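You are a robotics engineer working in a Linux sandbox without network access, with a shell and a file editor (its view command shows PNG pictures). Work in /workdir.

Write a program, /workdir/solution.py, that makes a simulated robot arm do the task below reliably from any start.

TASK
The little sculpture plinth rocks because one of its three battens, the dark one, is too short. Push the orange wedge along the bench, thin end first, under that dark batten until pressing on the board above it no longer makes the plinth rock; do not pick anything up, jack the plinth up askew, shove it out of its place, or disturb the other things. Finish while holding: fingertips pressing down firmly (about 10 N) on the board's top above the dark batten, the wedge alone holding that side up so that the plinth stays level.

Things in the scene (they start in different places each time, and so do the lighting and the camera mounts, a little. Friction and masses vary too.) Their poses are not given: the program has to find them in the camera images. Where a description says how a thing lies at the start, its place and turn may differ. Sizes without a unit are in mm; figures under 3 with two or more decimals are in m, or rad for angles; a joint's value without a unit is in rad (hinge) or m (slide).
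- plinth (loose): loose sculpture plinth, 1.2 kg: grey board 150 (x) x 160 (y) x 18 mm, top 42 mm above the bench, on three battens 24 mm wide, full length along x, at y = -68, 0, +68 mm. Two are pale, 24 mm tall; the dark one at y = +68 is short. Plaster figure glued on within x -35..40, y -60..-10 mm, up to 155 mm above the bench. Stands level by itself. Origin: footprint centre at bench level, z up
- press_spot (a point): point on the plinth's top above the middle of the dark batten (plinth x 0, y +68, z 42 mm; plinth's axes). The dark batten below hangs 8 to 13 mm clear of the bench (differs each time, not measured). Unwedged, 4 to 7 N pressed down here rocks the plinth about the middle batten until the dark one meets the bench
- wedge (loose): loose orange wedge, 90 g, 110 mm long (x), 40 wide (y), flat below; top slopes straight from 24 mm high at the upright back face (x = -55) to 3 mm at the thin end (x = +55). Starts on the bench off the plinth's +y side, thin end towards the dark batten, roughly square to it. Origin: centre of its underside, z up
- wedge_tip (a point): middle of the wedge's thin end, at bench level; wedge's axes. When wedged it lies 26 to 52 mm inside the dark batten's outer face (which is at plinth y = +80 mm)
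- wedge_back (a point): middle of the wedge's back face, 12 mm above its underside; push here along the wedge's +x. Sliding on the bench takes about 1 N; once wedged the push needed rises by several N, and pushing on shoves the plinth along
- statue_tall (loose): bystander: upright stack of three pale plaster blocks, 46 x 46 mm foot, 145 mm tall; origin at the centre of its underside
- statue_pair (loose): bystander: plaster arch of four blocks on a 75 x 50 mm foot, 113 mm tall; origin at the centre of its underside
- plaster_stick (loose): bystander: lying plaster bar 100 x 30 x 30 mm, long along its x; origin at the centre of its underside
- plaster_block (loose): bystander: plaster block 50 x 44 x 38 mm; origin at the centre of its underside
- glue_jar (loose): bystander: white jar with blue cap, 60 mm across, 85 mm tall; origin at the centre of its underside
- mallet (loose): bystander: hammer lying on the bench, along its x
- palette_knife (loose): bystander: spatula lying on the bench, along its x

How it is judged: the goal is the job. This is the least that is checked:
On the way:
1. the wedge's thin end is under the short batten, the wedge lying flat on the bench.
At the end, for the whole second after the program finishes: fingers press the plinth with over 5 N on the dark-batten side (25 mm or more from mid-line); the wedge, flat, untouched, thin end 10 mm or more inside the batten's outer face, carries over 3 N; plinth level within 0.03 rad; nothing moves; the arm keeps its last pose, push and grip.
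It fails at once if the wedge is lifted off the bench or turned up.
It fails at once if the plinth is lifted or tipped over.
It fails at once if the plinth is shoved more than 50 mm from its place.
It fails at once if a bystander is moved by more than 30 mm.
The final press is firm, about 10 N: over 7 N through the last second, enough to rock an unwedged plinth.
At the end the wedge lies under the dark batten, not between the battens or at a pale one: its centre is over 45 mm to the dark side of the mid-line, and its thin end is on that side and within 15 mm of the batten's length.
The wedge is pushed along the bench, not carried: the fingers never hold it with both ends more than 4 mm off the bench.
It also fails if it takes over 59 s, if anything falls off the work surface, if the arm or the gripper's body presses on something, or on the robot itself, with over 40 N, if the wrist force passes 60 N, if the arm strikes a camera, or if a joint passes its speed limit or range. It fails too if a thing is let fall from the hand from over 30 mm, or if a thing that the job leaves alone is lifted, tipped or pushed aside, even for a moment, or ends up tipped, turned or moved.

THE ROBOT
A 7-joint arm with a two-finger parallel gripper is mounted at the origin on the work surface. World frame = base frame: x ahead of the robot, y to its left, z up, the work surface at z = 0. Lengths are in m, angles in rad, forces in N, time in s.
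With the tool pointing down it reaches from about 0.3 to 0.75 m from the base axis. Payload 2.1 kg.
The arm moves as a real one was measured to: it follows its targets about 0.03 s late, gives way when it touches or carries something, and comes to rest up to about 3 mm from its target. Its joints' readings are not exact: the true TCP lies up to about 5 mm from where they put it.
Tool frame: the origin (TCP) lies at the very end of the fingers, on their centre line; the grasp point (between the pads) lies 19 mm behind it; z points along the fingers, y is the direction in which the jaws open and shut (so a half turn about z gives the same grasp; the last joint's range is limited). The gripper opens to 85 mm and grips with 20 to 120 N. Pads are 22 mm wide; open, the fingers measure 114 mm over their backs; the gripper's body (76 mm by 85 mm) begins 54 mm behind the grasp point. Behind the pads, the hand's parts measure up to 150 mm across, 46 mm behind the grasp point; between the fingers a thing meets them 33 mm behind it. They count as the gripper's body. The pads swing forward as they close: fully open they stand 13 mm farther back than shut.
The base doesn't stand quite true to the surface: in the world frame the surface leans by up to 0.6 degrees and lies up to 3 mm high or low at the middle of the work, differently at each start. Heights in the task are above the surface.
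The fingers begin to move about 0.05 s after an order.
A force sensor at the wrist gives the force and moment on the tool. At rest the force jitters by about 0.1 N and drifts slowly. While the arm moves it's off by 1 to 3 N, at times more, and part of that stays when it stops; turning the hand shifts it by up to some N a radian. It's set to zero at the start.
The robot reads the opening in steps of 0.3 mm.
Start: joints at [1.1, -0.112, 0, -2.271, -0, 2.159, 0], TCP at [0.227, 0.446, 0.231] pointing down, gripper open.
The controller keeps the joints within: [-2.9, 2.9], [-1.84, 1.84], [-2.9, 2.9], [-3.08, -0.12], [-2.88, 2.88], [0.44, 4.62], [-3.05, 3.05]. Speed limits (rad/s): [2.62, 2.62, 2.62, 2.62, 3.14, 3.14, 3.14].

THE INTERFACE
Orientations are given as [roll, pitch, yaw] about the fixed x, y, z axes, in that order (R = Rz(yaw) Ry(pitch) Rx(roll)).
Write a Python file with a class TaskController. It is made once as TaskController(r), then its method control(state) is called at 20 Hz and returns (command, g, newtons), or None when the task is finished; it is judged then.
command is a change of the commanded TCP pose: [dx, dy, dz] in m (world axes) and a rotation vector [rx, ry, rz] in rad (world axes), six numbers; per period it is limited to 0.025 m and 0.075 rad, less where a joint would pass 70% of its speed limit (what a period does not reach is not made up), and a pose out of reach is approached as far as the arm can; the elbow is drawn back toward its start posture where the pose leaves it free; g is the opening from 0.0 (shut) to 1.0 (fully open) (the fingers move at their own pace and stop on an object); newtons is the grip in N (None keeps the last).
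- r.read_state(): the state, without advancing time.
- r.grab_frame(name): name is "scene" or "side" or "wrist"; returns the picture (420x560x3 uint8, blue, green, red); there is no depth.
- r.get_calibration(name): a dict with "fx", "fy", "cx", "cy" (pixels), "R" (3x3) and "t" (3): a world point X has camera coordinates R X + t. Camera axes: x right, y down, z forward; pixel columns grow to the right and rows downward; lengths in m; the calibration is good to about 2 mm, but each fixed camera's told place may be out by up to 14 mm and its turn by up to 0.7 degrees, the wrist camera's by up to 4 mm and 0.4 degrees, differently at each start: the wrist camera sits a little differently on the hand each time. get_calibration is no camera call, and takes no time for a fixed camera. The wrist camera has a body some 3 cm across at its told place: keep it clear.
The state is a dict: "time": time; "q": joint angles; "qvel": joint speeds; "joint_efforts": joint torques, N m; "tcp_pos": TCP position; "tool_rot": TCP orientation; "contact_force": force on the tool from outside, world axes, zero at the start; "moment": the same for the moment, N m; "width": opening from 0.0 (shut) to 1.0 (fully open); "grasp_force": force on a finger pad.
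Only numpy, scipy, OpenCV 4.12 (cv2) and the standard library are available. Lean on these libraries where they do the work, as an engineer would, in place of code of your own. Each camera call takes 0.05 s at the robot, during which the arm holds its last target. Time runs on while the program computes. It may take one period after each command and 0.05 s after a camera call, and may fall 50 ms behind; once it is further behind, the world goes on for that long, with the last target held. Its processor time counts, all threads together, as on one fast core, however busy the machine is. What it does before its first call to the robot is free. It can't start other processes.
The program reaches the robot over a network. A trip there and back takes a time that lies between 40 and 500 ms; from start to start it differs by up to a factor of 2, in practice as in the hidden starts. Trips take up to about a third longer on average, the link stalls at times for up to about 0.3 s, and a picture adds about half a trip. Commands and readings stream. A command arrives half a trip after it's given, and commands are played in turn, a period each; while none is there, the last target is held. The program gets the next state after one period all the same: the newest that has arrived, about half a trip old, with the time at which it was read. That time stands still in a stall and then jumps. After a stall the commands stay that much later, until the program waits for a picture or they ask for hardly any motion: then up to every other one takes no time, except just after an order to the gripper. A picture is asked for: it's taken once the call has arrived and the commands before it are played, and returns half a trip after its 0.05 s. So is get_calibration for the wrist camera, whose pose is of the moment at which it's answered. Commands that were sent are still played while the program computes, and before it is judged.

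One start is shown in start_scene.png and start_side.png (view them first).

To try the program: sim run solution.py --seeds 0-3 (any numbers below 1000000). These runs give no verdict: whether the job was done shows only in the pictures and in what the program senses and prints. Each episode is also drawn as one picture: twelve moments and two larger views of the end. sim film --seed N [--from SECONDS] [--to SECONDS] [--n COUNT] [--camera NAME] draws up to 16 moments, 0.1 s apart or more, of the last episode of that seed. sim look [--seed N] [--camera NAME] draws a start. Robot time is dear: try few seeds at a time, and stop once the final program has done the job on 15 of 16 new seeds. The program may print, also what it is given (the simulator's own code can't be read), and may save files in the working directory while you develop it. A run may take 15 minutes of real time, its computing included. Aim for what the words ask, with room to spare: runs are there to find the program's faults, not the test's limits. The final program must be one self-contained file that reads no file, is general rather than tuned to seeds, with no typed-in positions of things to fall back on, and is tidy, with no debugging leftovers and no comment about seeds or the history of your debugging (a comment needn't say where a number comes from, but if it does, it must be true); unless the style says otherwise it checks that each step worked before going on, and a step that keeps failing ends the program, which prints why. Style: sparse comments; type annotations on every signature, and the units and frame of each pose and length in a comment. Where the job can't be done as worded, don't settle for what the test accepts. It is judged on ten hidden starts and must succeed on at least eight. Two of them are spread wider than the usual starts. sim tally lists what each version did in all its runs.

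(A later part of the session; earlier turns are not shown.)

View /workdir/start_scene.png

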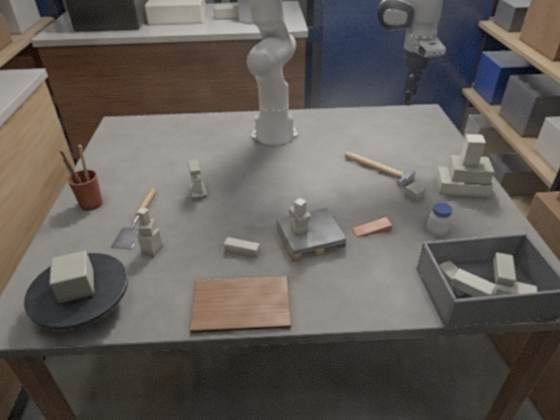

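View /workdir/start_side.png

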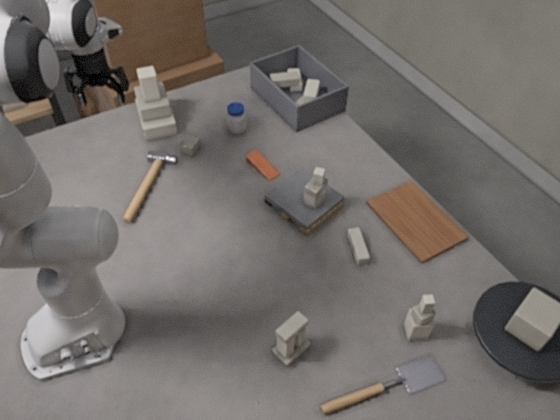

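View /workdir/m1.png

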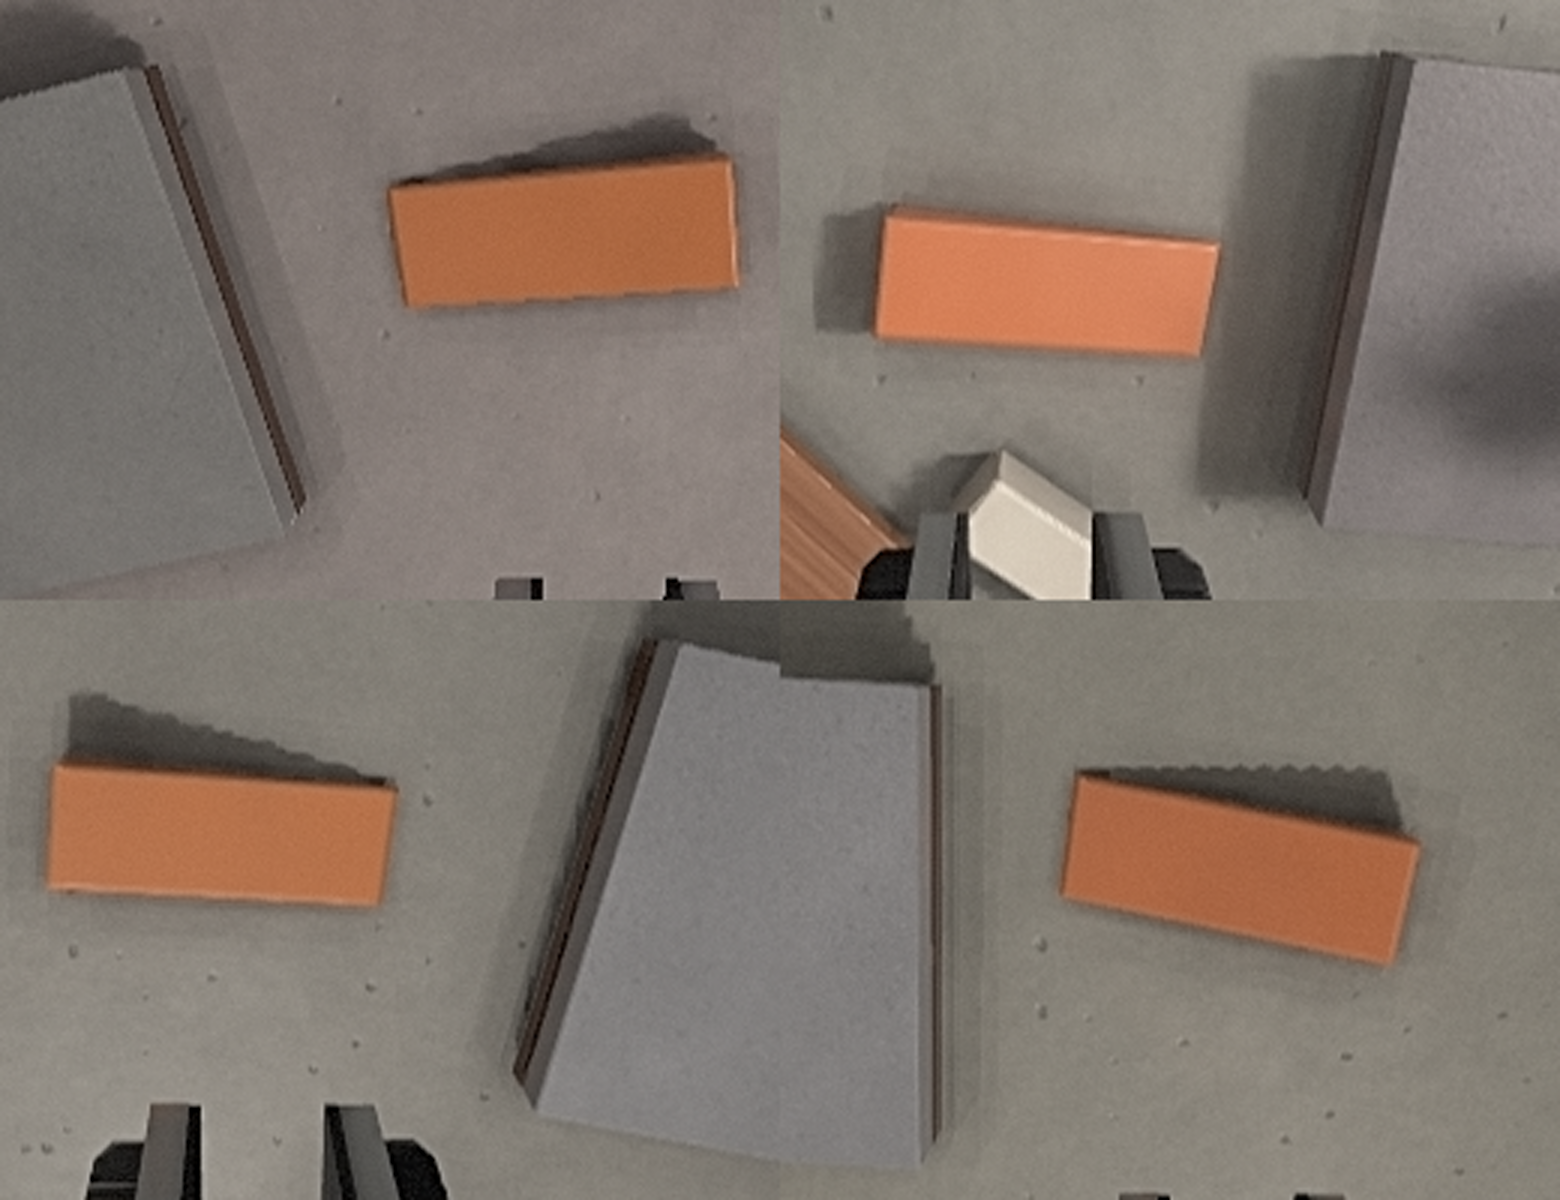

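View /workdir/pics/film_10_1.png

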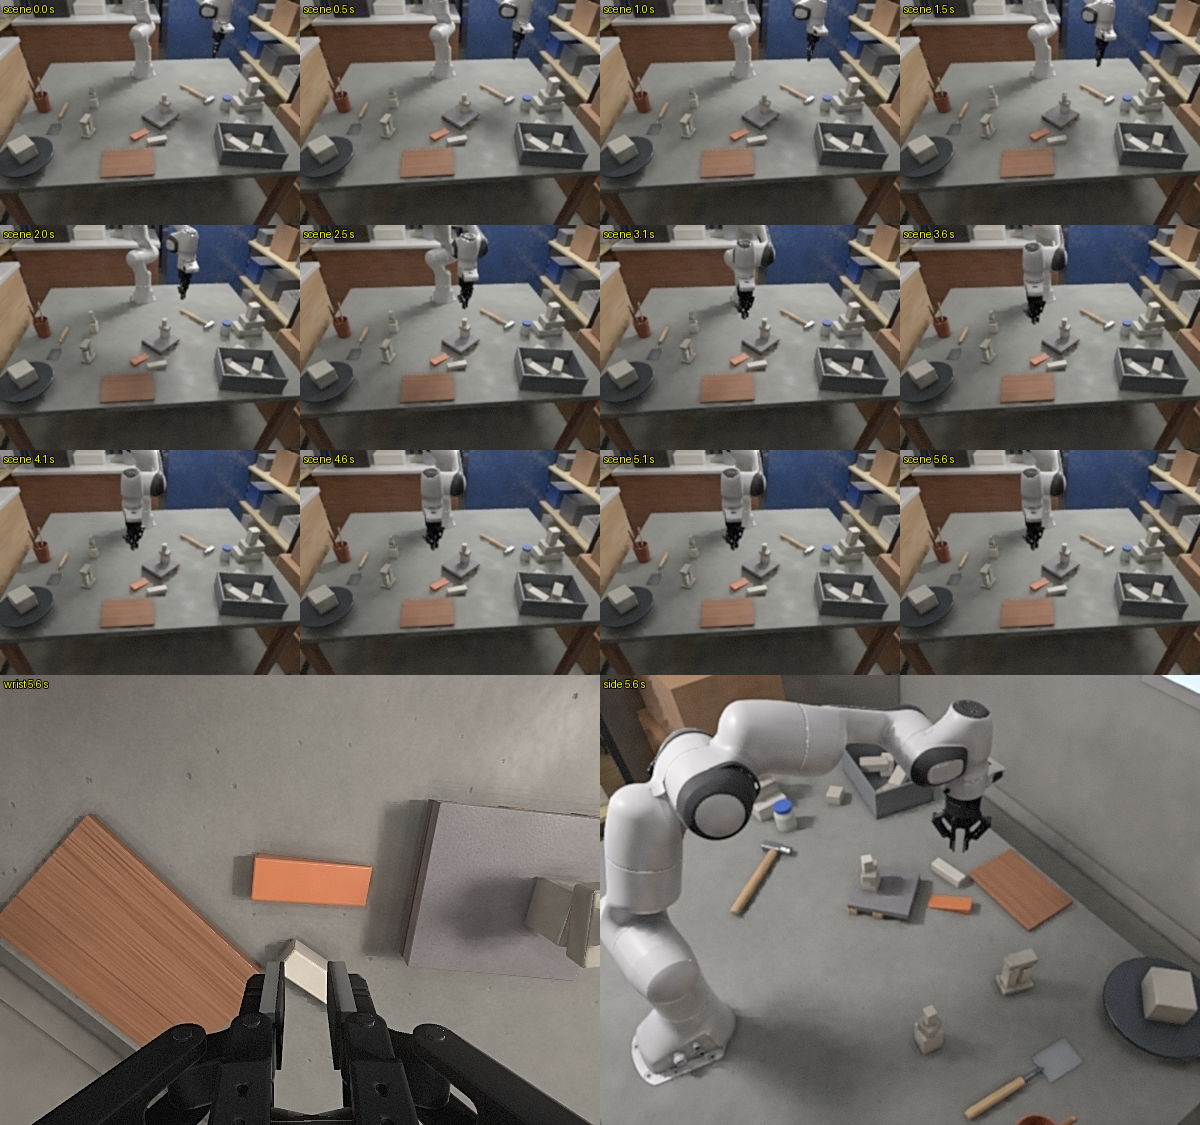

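```bash
cd /workdir; mkdir -p lk; for s in 23 12 $(seq 100 177); do f=$(sim look --seed $s --camera side | awk '{print $2}'); mv $f lk/$s.png; done; cat > t2.py <<'E'
import cv2,numpy as np
T=[]
for s in [23,12]+list(range(100,178)):
    im=cv2.imread(f'lk/{s}.png'); b,g,r=cv2.split(cv2.GaussianBlur(im.astype(np.float32),(0,0),2))
    o=r-g-0.5*(g-b); o[:100]=0; o[:,:150]=0
    y,x=np.unravel_index(o.argmax(),o.shape)
    p=cv2.getRectSubPix(im,(130,130),(float(x),float(y))); p=cv2.resize(p,(195,195),interpolation=cv2.INTER_CUBIC)
    cv2.putText(p,str(s),(2,12),0,0.45,(0,255,255)); T.append(p)
for k in range(2): cv2.imwrite(f'm{k}.png',np.vstack([np.hstack(T[40*k+8*j:40*k+8*j+8]) for j in range(5)]))
E
python3 t2.py
```

View /workdir/m0.png

View /workdir/m1.png

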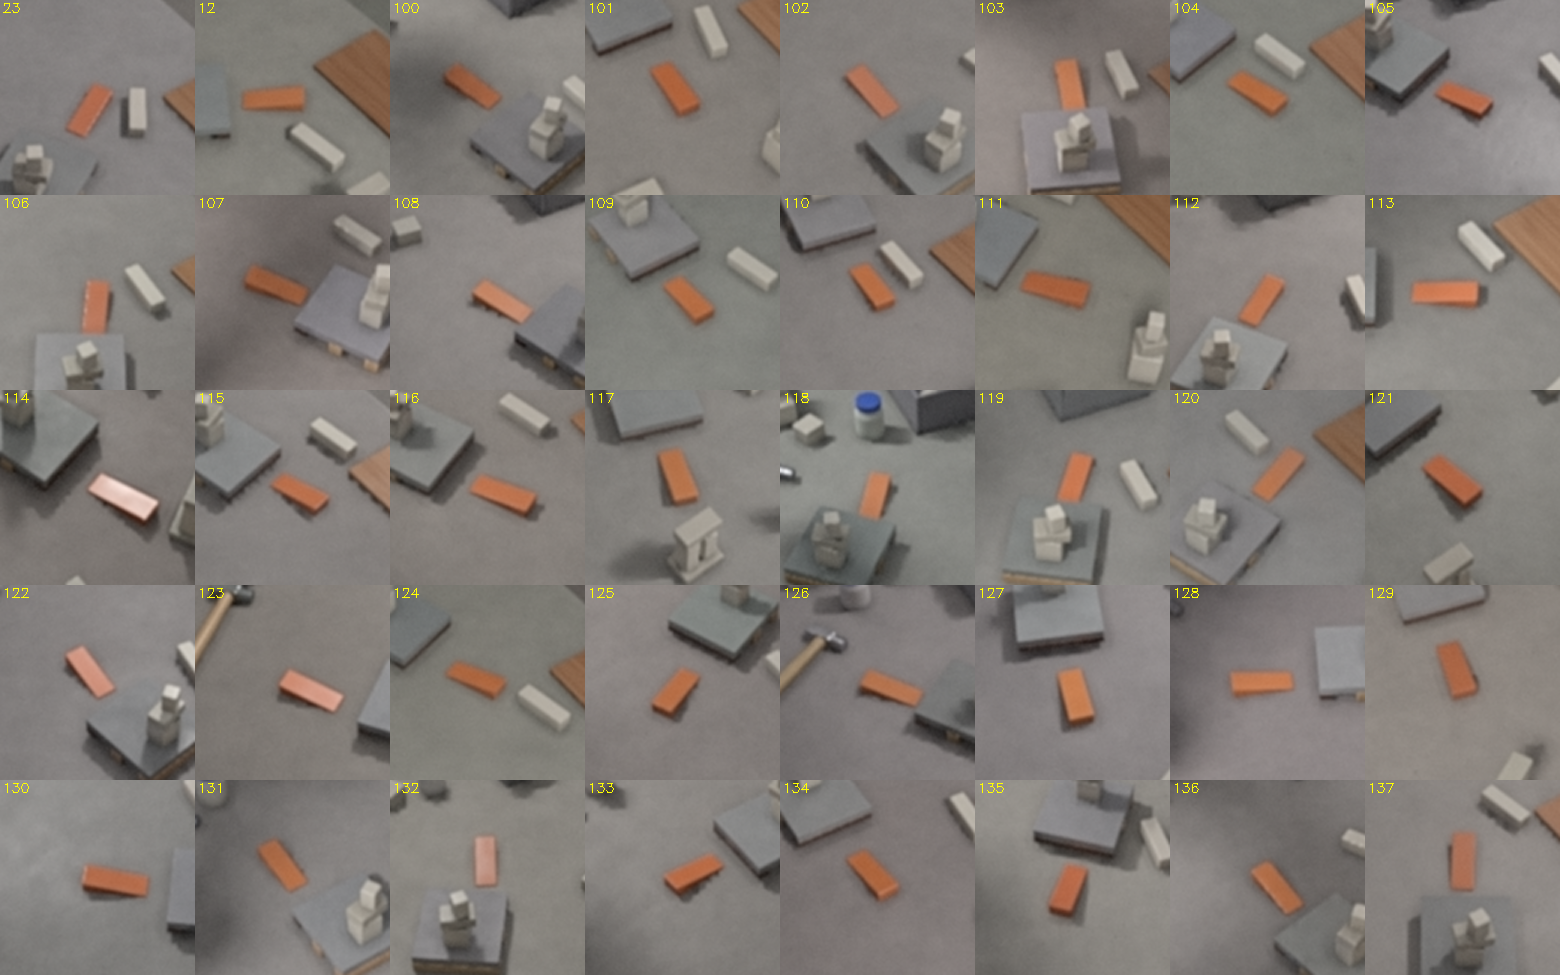

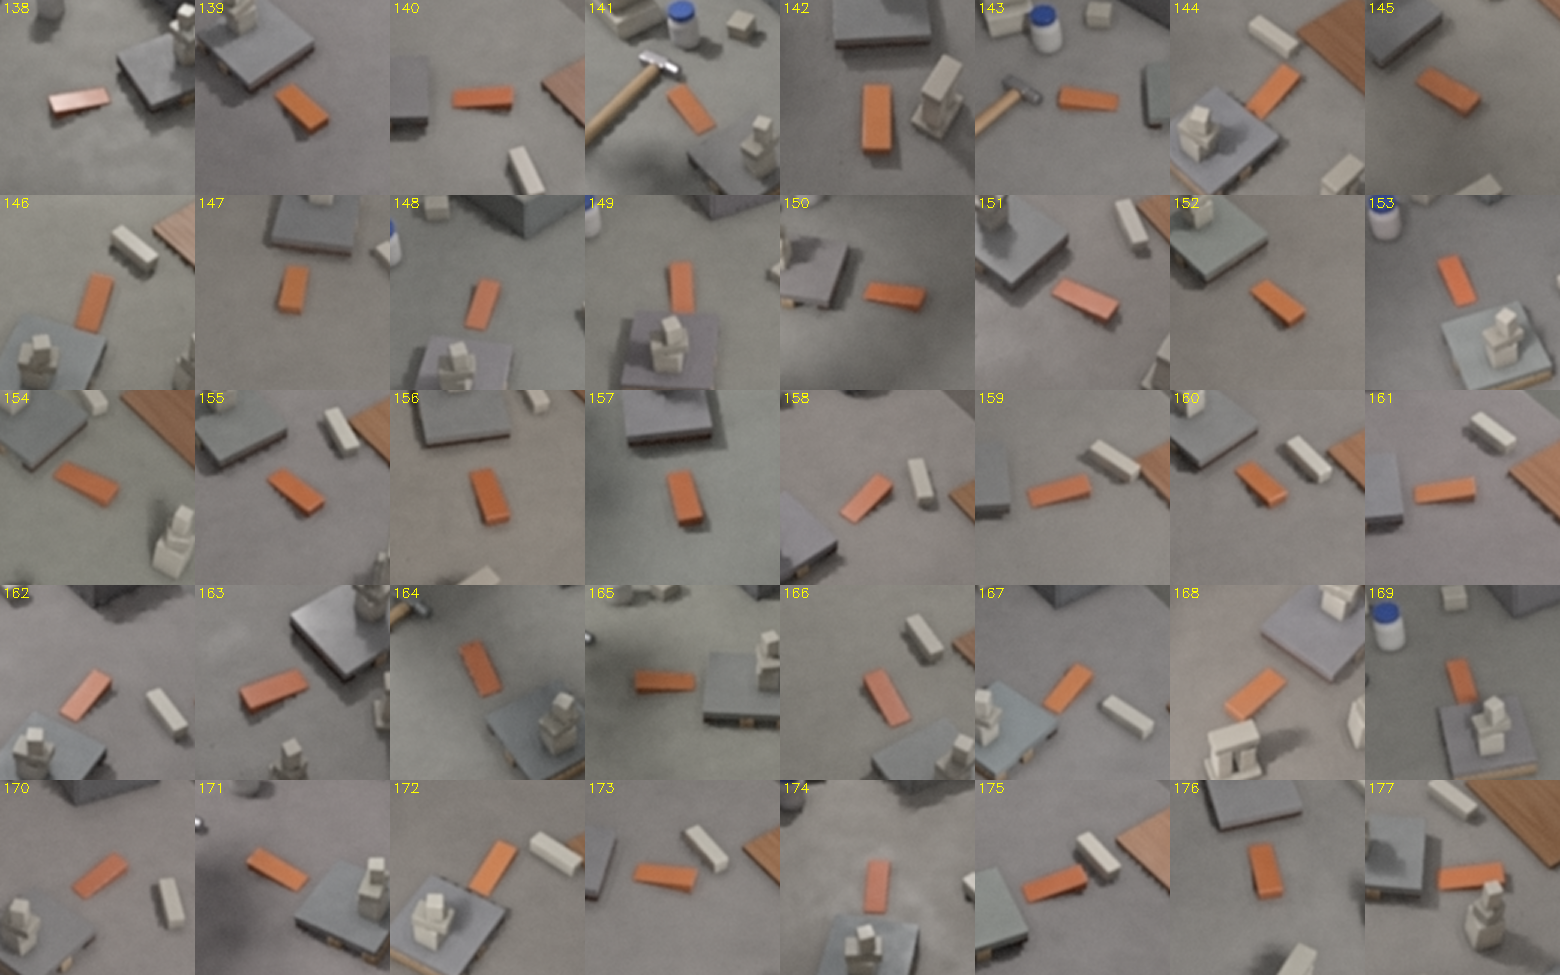

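```bash
cd /workdir; mkdir -p d0; mv d/p1_* d0/; for s in 175 141 173 124 110 114 177 142; do sim run probe1.py --seeds $s | cut -c1-200 | grep -v -e drawn -e peaks -e printed; mv d/p1_* d0/q_$s.pkl; done; python3 -c "
import pickle,glob,cv2,numpy as np
I=[pickle.load(open(f,'rb'))['v1'][0] for f in sorted(glob.glob('d0/q_*'))]
I.append(I[0]*0)
cv2.imwrite('m0.png',np.vstack([np.hstack(I[3*j:3*j+3]) for j in range(3)]))"
```

View /workdir/m0.png

```text
seed 175: ran (5.21 s)
    [(46, [0.632, -0.037], np.float64(2.78), np.float64(0.098), np.float64(0.04)), (43, [0.632, -0.037], np.float64(2.79), np.float64(0.104), np.float64(0.045)), (40, [0.632, -0.037], np.float64(2.79)
    [(49, [0.619, -0.014], np.float64(2.98), np.float64(0.117), np.float64(0.045)), (46, [0.619, -0.014], np.float64(2.98), np.float64(0.121), np.float64(0.051)), (43, [0.619, -0.014], np.float64(2.98
    [ 0.61894784 -0.01363785  0.23      ] [ 0.61938915 -0.012997    0.22910462] 3.8833 [ 0.05193452 -0.26359782  0.04090083]
1 run
seed 141: ran (3.58 s)
    [(41, [0.446, 0.256], np.float64(1.89), np.float64(0.11), np.float64(0.038)), (38, [0.446, 0.256], np.float64(1.9), np.float64(0.116), np.float64(0.047)), (35, [0.446, 0.256], np.float64(1.91), np
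    [(41, [0.432, 0.244], np.float64(1.58), np.float64(0.119), np.float64(0.037)), (39, [0.432, 0.243], np.float64(1.58), np.float64(0.125), np.float64(0.042)), (37, [0.432, 0.243], np.float64(1.57), 
    [0.4320675  0.24401776 0.23      ] [0.43244965 0.24403603 0.23021223] 2.2583 [ 0.41213754  0.43020038 -0.07753973]
1 run
seed 173: ran (5.03 s)
    [(44, [0.616, 0.016], np.float64(2.17), np.float64(0.101), np.float64(0.043)), (40, [0.617, 0.017], np.float64(2.19), np.float64(0.107), np.float64(0.05)), (37, [0.617, 0.017], np.float64(2.21), n
    [(44, [0.597, 0.023], np.float64(2.37), np.float64(0.105), np.float64(0.046)), (42, [0.596, 0.023], np.float64(2.36), np.float64(0.11), np.float64(0.052)), (39, [0.597, 0.022], np.float64(2.36), n
    [0.59659886 0.02268836 0.23      ] [0.59681402 0.02352409 0.22922947] 3.7 [-0.00066865 -0.01509093  0.0524962 ]
1 run
seed 124: ran (5.12 s)
    [(43, [0.647, 0.074], np.float64(1.8), np.float64(0.099), np.float64(0.041)), (40, [0.648, 0.074], np.float64(1.82), np.float64(0.103), np.float64(0.048)), (37, [0.648, 0.074], np.float64(1.84), n
    [(44, [0.625, 0.054], np.float64(2.03), np.float64(0.102), np.float64(0.042)), (42, [0.624, 0.054], np.float64(2.02), np.float64(0.106), np.float64(0.048)), (39, [0.624, 0.054], np.float64(2.01), 
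    [0.62462716 0.05397265 0.23      ] [0.6249556  0.05491195 0.22913575] 3.7833 [-0.16848589 -0.19471701  0.20184046]
1 run
seed 110: ran (5.31 s)
    [(42, [0.651, -0.008], np.float64(1.23), np.float64(0.104), np.float64(0.042)), (39, [0.651, -0.008], np.float64(1.23), np.float64(0.108), np.float64(0.049)), (37, [0.652, -0.008], np.float64(1.23
    [(46, [0.64, -0.024], np.float64(1.45), np.float64(0.104), np.float64(0.042)), (43, [0.64, -0.025], np.float64(1.44), np.float64(0.109), np.float64(0.047)), (40, [0.64, -0.025], np.float64(1.43), 
    [ 0.63991844 -0.02438652  0.23      ] [ 0.64035017 -0.02340036  0.22914618] 3.9917 [-0.53079557 -0.02787683  0.13403125]
1 run
seed 114: ran (5.88 s)
    [(46, [0.503, -0.209], np.float64(1.75), np.float64(0.105), np.float64(0.055)), (43, [0.503, -0.209], np.float64(1.75), np.float64(0.11), np.float64(0.063)), (40, [0.503, -0.209], np.float64(1.75)
    [(26, [0.514, -0.215], np.float64(1.97), np.float64(0.112), np.float64(0.034)), (24, [0.517, -0.214], np.float64(1.98), np.float64(0.112), np.float64(0.046)), (22, [0.518, -0.214], np.float64(1.97
    [ 0.50273943 -0.20893724  0.23      ] [ 0.50246512 -0.2081645   0.22968709] 4.55 [-0.25473479 -0.16007744 -0.20601503]
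1 run
seed 177: ran (5.93 s)
    [(43, [0.633, -0.198], np.float64(2.47), np.float64(0.092), np.float64(0.042)), (40, [0.634, -0.198], np.float64(2.5), np.float64(0.099), np.float64(0.049)), (37, [0.635, -0.198], np.float64(2.52)
    [(47, [0.653, -0.173], np.float64(2.75), np.float64(0.113), np.float64(0.042)), (44, [0.654, -0.173], np.float64(2.75), np.float64(0.117), np.float64(0.046)), (42, [0.654, -0.173], np.float64(2.75
    [ 0.65330994 -0.17267335  0.23      ] [ 0.65362856 -0.17201735  0.22934288] 4.6167 [ 0.11869075 -0.39361768  0.33948899]
1 run
seed 142: ran (5.96 s)
    [(39, [0.342, -0.287], np.float64(0.76), np.float64(0.11), np.float64(0.037)), (36, [0.342, -0.287], np.float64(0.74), np.float64(0.119), np.float64(0.044)), (33, [0.341, -0.287], np.float64(0.72)
    [(43, [0.341, -0.271], np.float64(1.01), np.float64(0.101), np.float64(0.038)), (41, [0.341, -0.271], np.float64(1.01), np.float64(0.105), np.float64(0.042)), (38, [0.341, -0.271], np.float64(1.01
    [ 0.3411373 -0.2708627  0.23     ] [ 0.34056938 -0.269379    0.2304756 ] 4.625 [ 0.31607898 -0.46407401  0.1738195 ]
1 run
```

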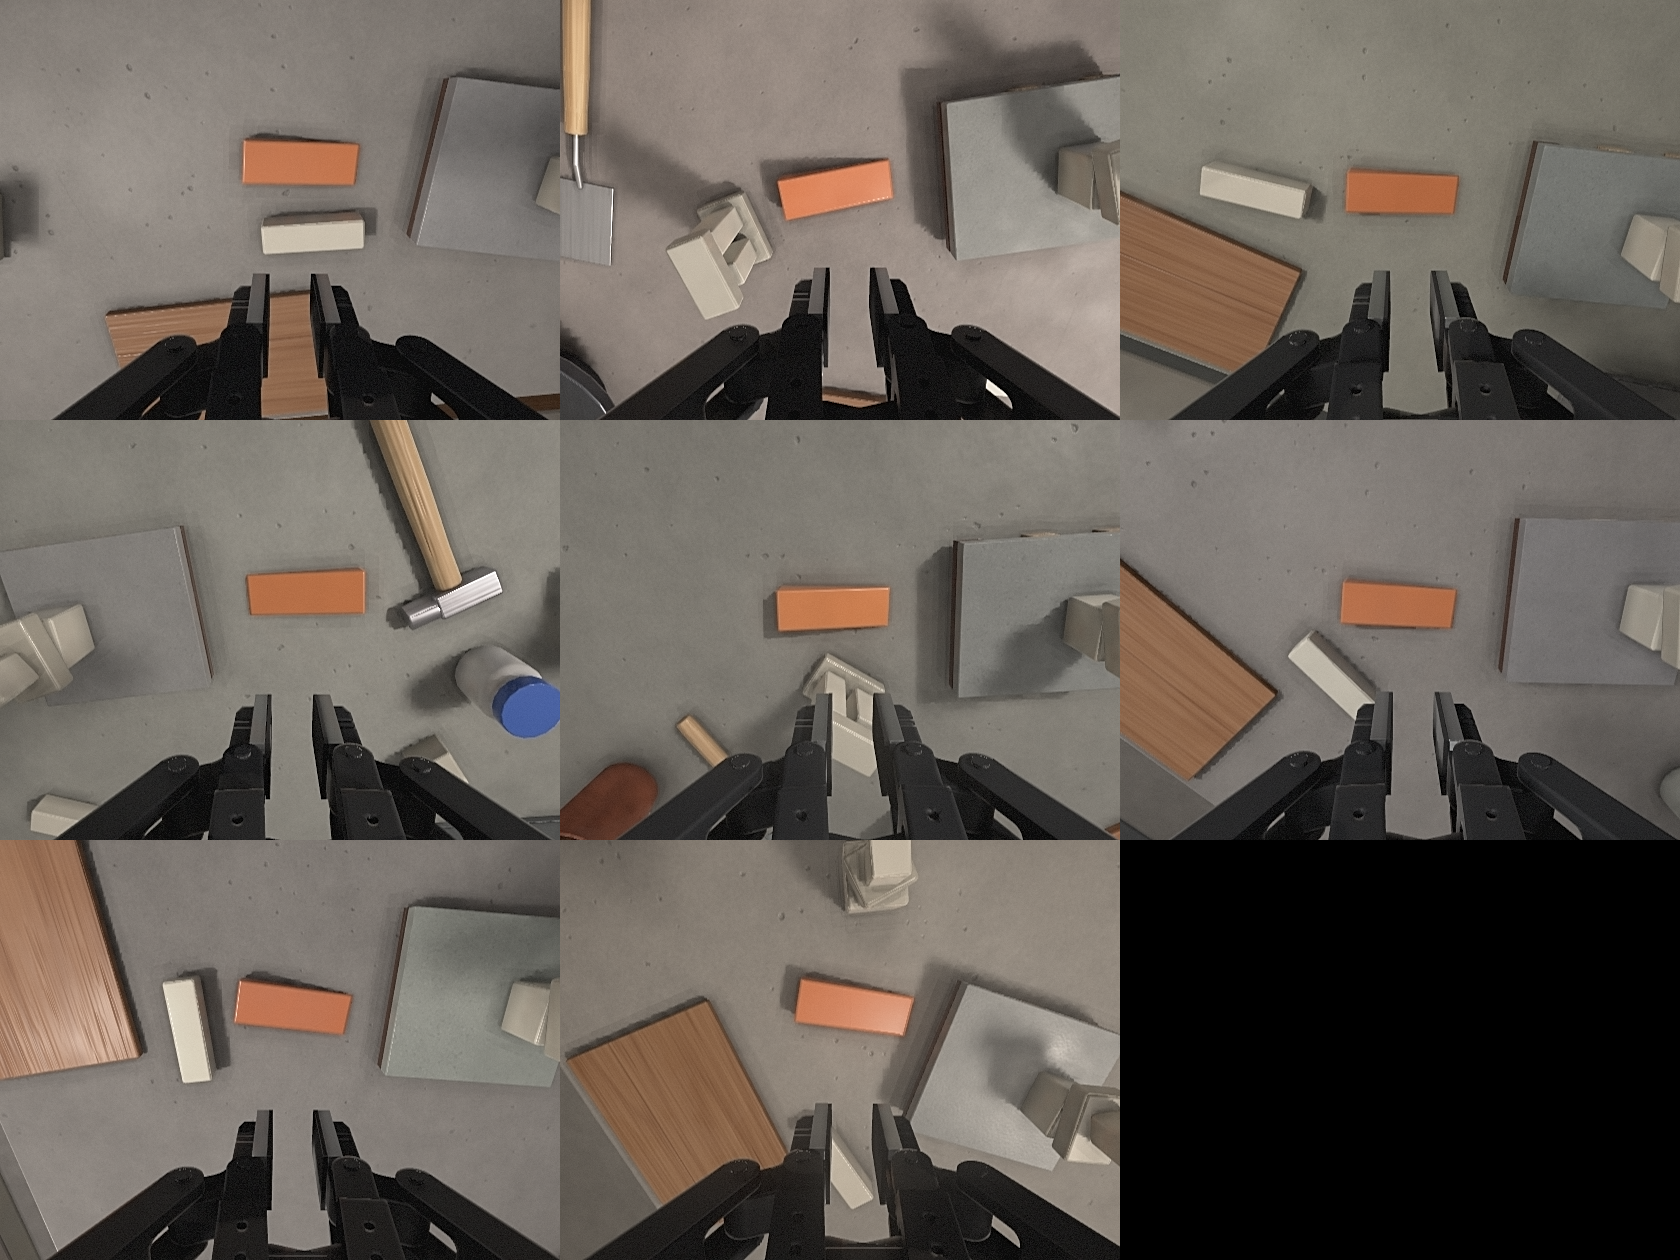

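```bash
cd /workdir; cat > vis.py <<'E'
from __future__ import annotations

from dataclasses import dataclass, replace
from typing import Any, Iterator

import cv2
import numpy as np
from scipy.optimize import least_squares
from scipy.spatial.transform import Rotation

# Object geometry: m, in each object's own axes.
WEDGE_HALF_LENGTH, WEDGE_HALF_WIDTH = 0.055, 0.020
WEDGE_THICK, WEDGE_THIN = 0.024, 0.003
WEDGE_SLOPE = (WEDGE_THICK - WEDGE_THIN) / (2 * WEDGE_HALF_LENGTH)
BOARD_HALF_X, BOARD_HALF_Y, BOARD_TOP = 0.075, 0.080, 0.042
DARK_FACE_Z = 0.018
PRESS_Y = 0.068


class StepFailed(Exception):
    """A step could not be completed; the message says why."""


def wrap(angle: float) -> float:
    return (angle + np.pi) % (2 * np.pi) - np.pi


@dataclass(frozen=True)
class Pose:
    """A frame lying flat on the bench: origin (m) and yaw (rad) in the world frame."""

    x: float
    y: float
    z: float
    yaw: float

    @property
    def origin(self) -> np.ndarray:
        return np.array([self.x, self.y, self.z])

    @property
    def axes(self) -> np.ndarray:
        c, s = np.cos(self.yaw), np.sin(self.yaw)
        return np.array([[c, -s, 0.0], [s, c, 0.0], [0.0, 0.0, 1.0]])

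    def to_world(self, points: Any) -> np.ndarray:
        return np.asarray(points) @ self.axes.T + self.origin

    def to_local(self, points: Any) -> np.ndarray:
        return (np.asarray(points) - self.origin) @ self.axes

    def moved(self, x: float, y: float, turn: float = 0.0) -> Pose:
        """This frame shifted along its own axes (m), then turned (rad)."""
        return Pose(*self.to_world([x, y, 0.0]), self.yaw + turn)


class View:
    """One calibrated picture."""

    def __init__(self, image: np.ndarray, calibration: dict) -> None:
        c = calibration
        intrinsics = np.array([[c["fx"], 0, c["cx"]], [0, c["fy"], c["cy"]], [0, 0, 1]])
        self.matrix = intrinsics @ np.column_stack([c["R"], c["t"]])  # world m -> pixels
        smooth = cv2.GaussianBlur(image.astype(np.float32), (0, 0), 0.7)
        blue, green, red = cv2.split(smooth)
        self.orange = red - green - 0.5 * (green - blue)
        self.log_colour = np.log(smooth + 10.0)

    def project(self, points: np.ndarray) -> np.ndarray:
        """Pixels of world points (m)."""
        h = points @ self.matrix[:, :3].T + self.matrix[:, 3]
        return h[..., :2] / h[..., 2:]

    def rectify(self, layer: np.ndarray, corner: Pose, height: float, cell: float,
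                size: tuple[int, int]) -> np.ndarray:
        """A layer seen from above on the plane `height` (m) over `corner`, in cells (m) along its x, y."""
        plane = np.column_stack([corner.axes[:, :2] * cell, corner.to_world([0, 0, height])])
        homography = self.matrix @ np.vstack([plane, [0, 0, 1]])
        return cv2.warpPerspective(layer, homography, size, flags=cv2.INTER_LINEAR | cv2.WARP_INVERSE_MAP,
                                   borderMode=cv2.BORDER_REPLICATE)


def find_wedge_blob(view: View, corner: Pose, size: tuple[float, float]) -> tuple[float, Pose] | None:
    """The most orange wedge-sized patch in a rectangle (m) of bench: its strength and pose, either end first."""
    cell = 0.002  # m
    orange = view.rectify(view.orange, corner, WEDGE_THICK / 2, cell, (int(size[0] / cell), int(size[1] / cell)))
    found = []
    for level in (9, 12, 17, 23, 30):
        count, labels, stats, _ = cv2.connectedComponentsWithStats((orange > level).astype(np.uint8))
        for k in range(1, count):
            if not 0.002 < stats[k, cv2.CC_STAT_AREA] * cell**2 < 0.010:
                continue
            rows, cols = np.nonzero(labels == k)
            points = np.column_stack([cols, rows]) * cell
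            spread, axes = np.linalg.eigh(np.cov(points.T))
            width, length = np.sqrt(12 * spread)
            if 0.085 < length < 0.150 and 0.028 < width < 0.070:
                pose = corner.moved(*points.mean(axis=0), np.arctan2(axes[1, 1], axes[0, 1]))
                found.append((float(orange[rows, cols].mean()), pose))
    return max(found, key=lambda item: item[0], default=None)


def search_plinth(view: View, wedge: Pose) -> tuple[float, Pose]:
    """Score and pose of the best match for the plinth's dark side ahead of the wedge's thin end."""
    cell, cols, rows = 0.001, 300, 230  # cell in m
    half = round(BOARD_HALF_X / cell)
    best = (-np.inf, wedge)
    for turn in np.arange(-0.6, 0.61, 0.02):
        # Map rows run away from the plinth, along its +y; the last row passes the wedge's thin end.
        corner = wedge.moved(WEDGE_HALF_LENGTH, 0, np.pi / 2 + turn).moved(-cols / 2 * cell, -rows * cell)
        top = view.rectify(view.log_colour, corner, BOARD_TOP, cell, (cols, rows))
        face = view.rectify(view.log_colour[..., 1], corner, DARK_FACE_Z, cell, (cols, rows))
        ridge = np.minimum(np.roll(face, 4, axis=0), np.roll(face, -4, axis=0)) - face
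        strip = cv2.blur(np.clip(ridge, -0.1, 0.25), (2 * half, 1))
        front = cv2.blur(np.clip(cv2.Sobel(top, -1, 0, 1) / 4, -0.12, 0.12), (2 * half, 1))
        side = cv2.blur(np.clip(cv2.Sobel(top, -1, 1, 0) / 4, -0.12, 0.12), (1, 60), anchor=(0, 59))
        side = np.sqrt(cv2.dilate(np.linalg.norm(side, axis=2), np.ones((1, 3))))
        score = (2 * np.sqrt(np.maximum(strip, 0)) + np.sqrt(np.linalg.norm(front, axis=2))
                 + np.roll(side, half, axis=1) + np.roll(side, -half, axis=1))[80:-5, half:-half]
        row, col = np.unravel_index(score.argmax(), score.shape)
        if score[row, col] > best[0]:
            best = (float(score[row, col]), corner.moved((col + half) * cell, (row + 80) * cell - BOARD_HALF_Y))
    return best


def edge_points(view: View, layer: np.ndarray, ends: np.ndarray, reach: float,
                falling: bool) -> list[tuple[np.ndarray, np.ndarray]]:
    """Where an edge expected between two world points (m) shows, within `reach` pixels, piece by piece.

    Each entry is (fraction along the edge, pixel found). With `falling`, the layer must drop
    from the edge's left to its right as seen from above.
    """
    offsets = np.arange(-reach, reach + 0.01, 0.25)
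    pixels = view.project(ends)
    along = (pixels[1] - pixels[0]) / np.linalg.norm(pixels[1] - pixels[0])
    normal = np.array([-along[1], along[0]])
    pieces = max(3, round(np.linalg.norm(pixels[1] - pixels[0]) / 18))
    found = []
    for piece in range(pieces):
        fractions = (piece + np.linspace(0, 1, 15)) / pieces
        centres = view.project(ends[0] + fractions[:, None] * (ends[1] - ends[0]))
        grid = (centres[:, None] + offsets[:, None] * normal).astype(np.float32)
        if grid.min() < 1 or np.any(grid.max(axis=(0, 1)) > np.array(layer.shape[1::-1]) - 2):
            continue
        profile = cv2.remap(layer, grid, None, cv2.INTER_CUBIC).mean(axis=0).reshape(len(offsets), -1)
        slope = np.gradient(profile, offsets, axis=0)
        strength = -slope[:, 0] if falling else np.linalg.norm(slope, axis=1)
        peak = int(strength.argmax())
        if 0 < peak < len(offsets) - 1 and strength[peak] > (1.5 if falling else 0.012):
            left, middle, right = strength[peak - 1:peak + 2]
            shift = offsets[peak] + 0.125 * (left - right) / (left - 2 * middle + right)
            found.append((fractions[7], centres[7] + shift * normal))
    return found


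def fit_edges(view: View, layer: np.ndarray, edges: np.ndarray, guess: Pose, reaches: tuple[float, ...],
              falling: bool, height_doubt: float) -> Pose | None:
    """Refine a pose so that its edges (m, own axes) meet the picture's; None if they do not show.

    `height_doubt` (m) is how far the guess's height may be out.
    """
    pose = guess
    for reach in reaches:
        hits = [edge_points(view, layer, pose.to_world(edge), reach, falling) for edge in edges]
        owner = np.repeat(np.arange(len(edges)), [len(h) for h in hits])
        if len(owner) < 6:
            return None
        seen = np.array([pixel for h in hits for _, pixel in h])

        def misfit(values: np.ndarray) -> np.ndarray:
            ends = view.project(Pose(*values).to_world(edges))[owner]
            along, to_seen = ends[:, 1] - ends[:, 0], seen - ends[:, 0]
            off = (along[:, 0] * to_seen[:, 1] - along[:, 1] * to_seen[:, 0]) / np.linalg.norm(along, axis=1)
            drift = values[:3] - guess.origin
            return np.append(off, 0.5 * drift / [0.05, 0.05, height_doubt])

        fit = least_squares(misfit, [pose.x, pose.y, pose.z, pose.yaw], loss="soft_l1", f_scale=0.5,
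                            x_scale=[0.001, 0.001, 0.001, 0.01])
        pose = Pose(*fit.x)
    good = np.abs(fit.fun[:-3]) < 1.2
    return pose if good.mean() > 0.6 and len(set(owner[good])) >= len(edges) - 1 else None


def fit_wedge(view: View, guess: Pose, exposed: float, height_doubt: float) -> Pose | None:
    """Fit the outline of the wedge's top, of which `exposed` (m) from the back is in plain sight."""
    back, front = -WEDGE_HALF_LENGTH, exposed - WEDGE_HALF_LENGTH
    low, w = WEDGE_THICK - WEDGE_SLOPE * exposed, WEDGE_HALF_WIDTH
    corners = np.array([[front, w, low], [back, w, WEDGE_THICK], [back, -w, WEDGE_THICK], [front, -w, low]])
    edges = np.stack([corners, np.roll(corners, -1, axis=0)], axis=1)[:4 if front >= WEDGE_HALF_LENGTH else 3]
    edges = 0.92 * edges + 0.08 * edges[:, ::-1]
    return fit_edges(view, view.orange, edges, guess, (16, 6, 3), True, height_doubt)


def fit_plinth(view: View, guess: Pose, height_doubt: float) -> Pose | None:
    """Fit the board's top edges on and next to the dark side."""
    x, y, z = BOARD_HALF_X, BOARD_HALF_Y, BOARD_TOP
    edges = np.array([[[x, 0.01, z], [x, y - 0.003, z]], [[x - 0.003, y, z], [0.003 - x, y, z]],
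                      [[-x, y - 0.003, z], [-x, 0.01, z]]])
    return fit_edges(view, view.log_colour, edges, guess, (3, 2), False, height_doubt)
E
cat > t3.py <<'E'
from vis import *
import pickle,glob,time
def draw(im,v,w,p):
    im=cv2.resize(im,None,fx=2,fy=2)
    def poly(P,c):
        for q in v.project(P): cv2.circle(im,tuple(np.round((q+.25)*2*8).astype(int)),20,c,1,cv2.LINE_AA,3)
    if w: poly(w.to_world([[.055,.02,.003],[-.055,.02,.024],[-.055,-.02,.024],[.055,-.02,.003],[0.045,0,.005]]),(0,255,0))
    if p: poly(p.to_world([[.075,0,.042],[.075,.04,.042],[.075,.08,.042],[0,.08,.042],[-.075,.08,.042],[-.075,.04,.042],[-.075,0,.042]]),(0,255,255))
    return im
if __name__=='__main__':
  T=[]
  for f in sorted(glob.glob('d0/*')):
    D=pickle.load(open(f,'rb')); t=time.process_time()
    cs=[find_wedge_blob(View(*D[n][:2]),Pose(0.15,-0.55,0,0),(0.7,1.1)) for n in('scene','side')]
    t1=time.process_time()
    v=View(*D['v1'][:2]); c=max([c for c in cs if c],key=lambda c:c[0])[1]
    s,w=find_wedge_blob(v,c.moved(-.12,-.1),(.24,.2))
    o=[(search_plinth(v,x),x) for x in (w,w.moved(0,0,np.pi))]; o.sort(key=lambda a:-a[0][0])
    (sc,p0),w=o[0]
    w=fit_wedge(v,w,0.11,0.01); p=fit_plinth(v,p0,0.01)
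    print(f[-9:],'%.2f %.2f'%(sc,o[1][0][0]),'t %.2f %.2f'%(t1-t,time.process_time()-t1),end=' ')
    if w and p: print('z',round(w.z*1e3,1),round(p.z*1e3,1),'tip',(p.to_local(w.to_world([.055,0,0]))[:2]*1e3).round(),'ang',round(np.degrees(wrap(w.yaw-p.yaw+np.pi/2))),'dp',((p.origin-p0.origin)*1e3).round(1))
    else: print(w,p)
    T.append(cv2.resize(draw(D['v1'][0],v,w,p)[100:620],None,fx=.75,fy=.75,interpolation=cv2.INTER_AREA))
  for k in range(2): cv2.imwrite(f'm{k}.png',np.vstack([np.hstack(T[8*k+2*j:8*k+2*j+2]) for j in range(4)]))
E
python3 t3.py
```

View /workdir/m1.png

```text
24585.pkl 2.18 0.71 t 0.08 1.28 z -0.1 -3.4 tip [ -2. 134.] ang -7 dp [ 0.8 -0.7 -3.4]
03501.pkl 2.12 0.75 t 0.06 1.27 z -1.1 -0.4 tip [-30. 120.] ang -6 dp [-0.8 -0.1 -0.4]
67755.pkl 2.35 1.60 t 0.06 1.38 z 6.5 3.9 tip [ 22. 141.] ang 5 dp [1.4 1.9 3.9]
09562.pkl 1.93 0.67 t 0.06 1.35 z 3.9 -3.3 tip [-11. 121.] ang -2 dp [-0.   0.6 -3.3]
03896.pkl 2.21 0.75 t 0.05 1.25 z 4.1 3.8 tip [ -6. 139.] ang 5 dp [ 0.4 -2.7  3.8]
54529.pkl 2.20 0.66 t 0.05 1.28 z -0.0 -1.5 tip [-34. 117.] ang -9 dp [ 0.2  0.4 -1.5]
27157.pkl 2.35 0.87 t 0.06 1.26 z 7.1 3.8 tip [ 26. 130.] ang -2 dp [-0.8  1.3  3.8]
58059.pkl 2.32 1.16 t 0.06 1.28 z 2.4 -1.5 tip [  2. 118.] ang -6 dp [ 1.7 -0.3 -1.5]
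q_110.pkl 2.31 0.74 t 0.06 1.31 z 6.4 4.1 tip [-12. 140.] ang 3 dp [-0.3 -2.2  4.1]
q_114.pkl 2.27 1.47 t 0.05 1.39 z -0.3 -4.1 tip [  8. 130.] ang 0 dp [ 0.9  0.9 -4.1]
q_124.pkl 2.04 1.28 t 0.06 1.25 z 0.5 -3.0 tip [ 11. 142.] ang 1 dp [ 0.4  1.1 -3. ]
q_141.pkl 2.02 1.83 t 0.04 1.19 z 9.2 2.1 tip [ -2. 129.] ang -3 dp [-0.1  0.3  2.1]
q_142.pkl 2.28 1.07 t 0.06 1.26 z 1.3 -0.5 tip [ 12. 141.] ang -5 dp [ 0.  -0.  -0.5]
q_173.pkl 2.31 0.72 t 0.05 1.22 z 4.8 3.6 tip [-14. 128.] ang -5 dp [ 0.7 -1.1  3.6]
q_175.pkl 2.34 1.50 t 0.05 1.29 z 3.1 -0.9 tip [-28. 115.] ang -5 dp [-0.   0.2 -0.9]
q_177.pkl 2.16 1.81 t 0.06 1.27 z 5.4 1.1 tip [ 26. 109.] ang 7 dp [ 0.9 -0.   1.1]
```

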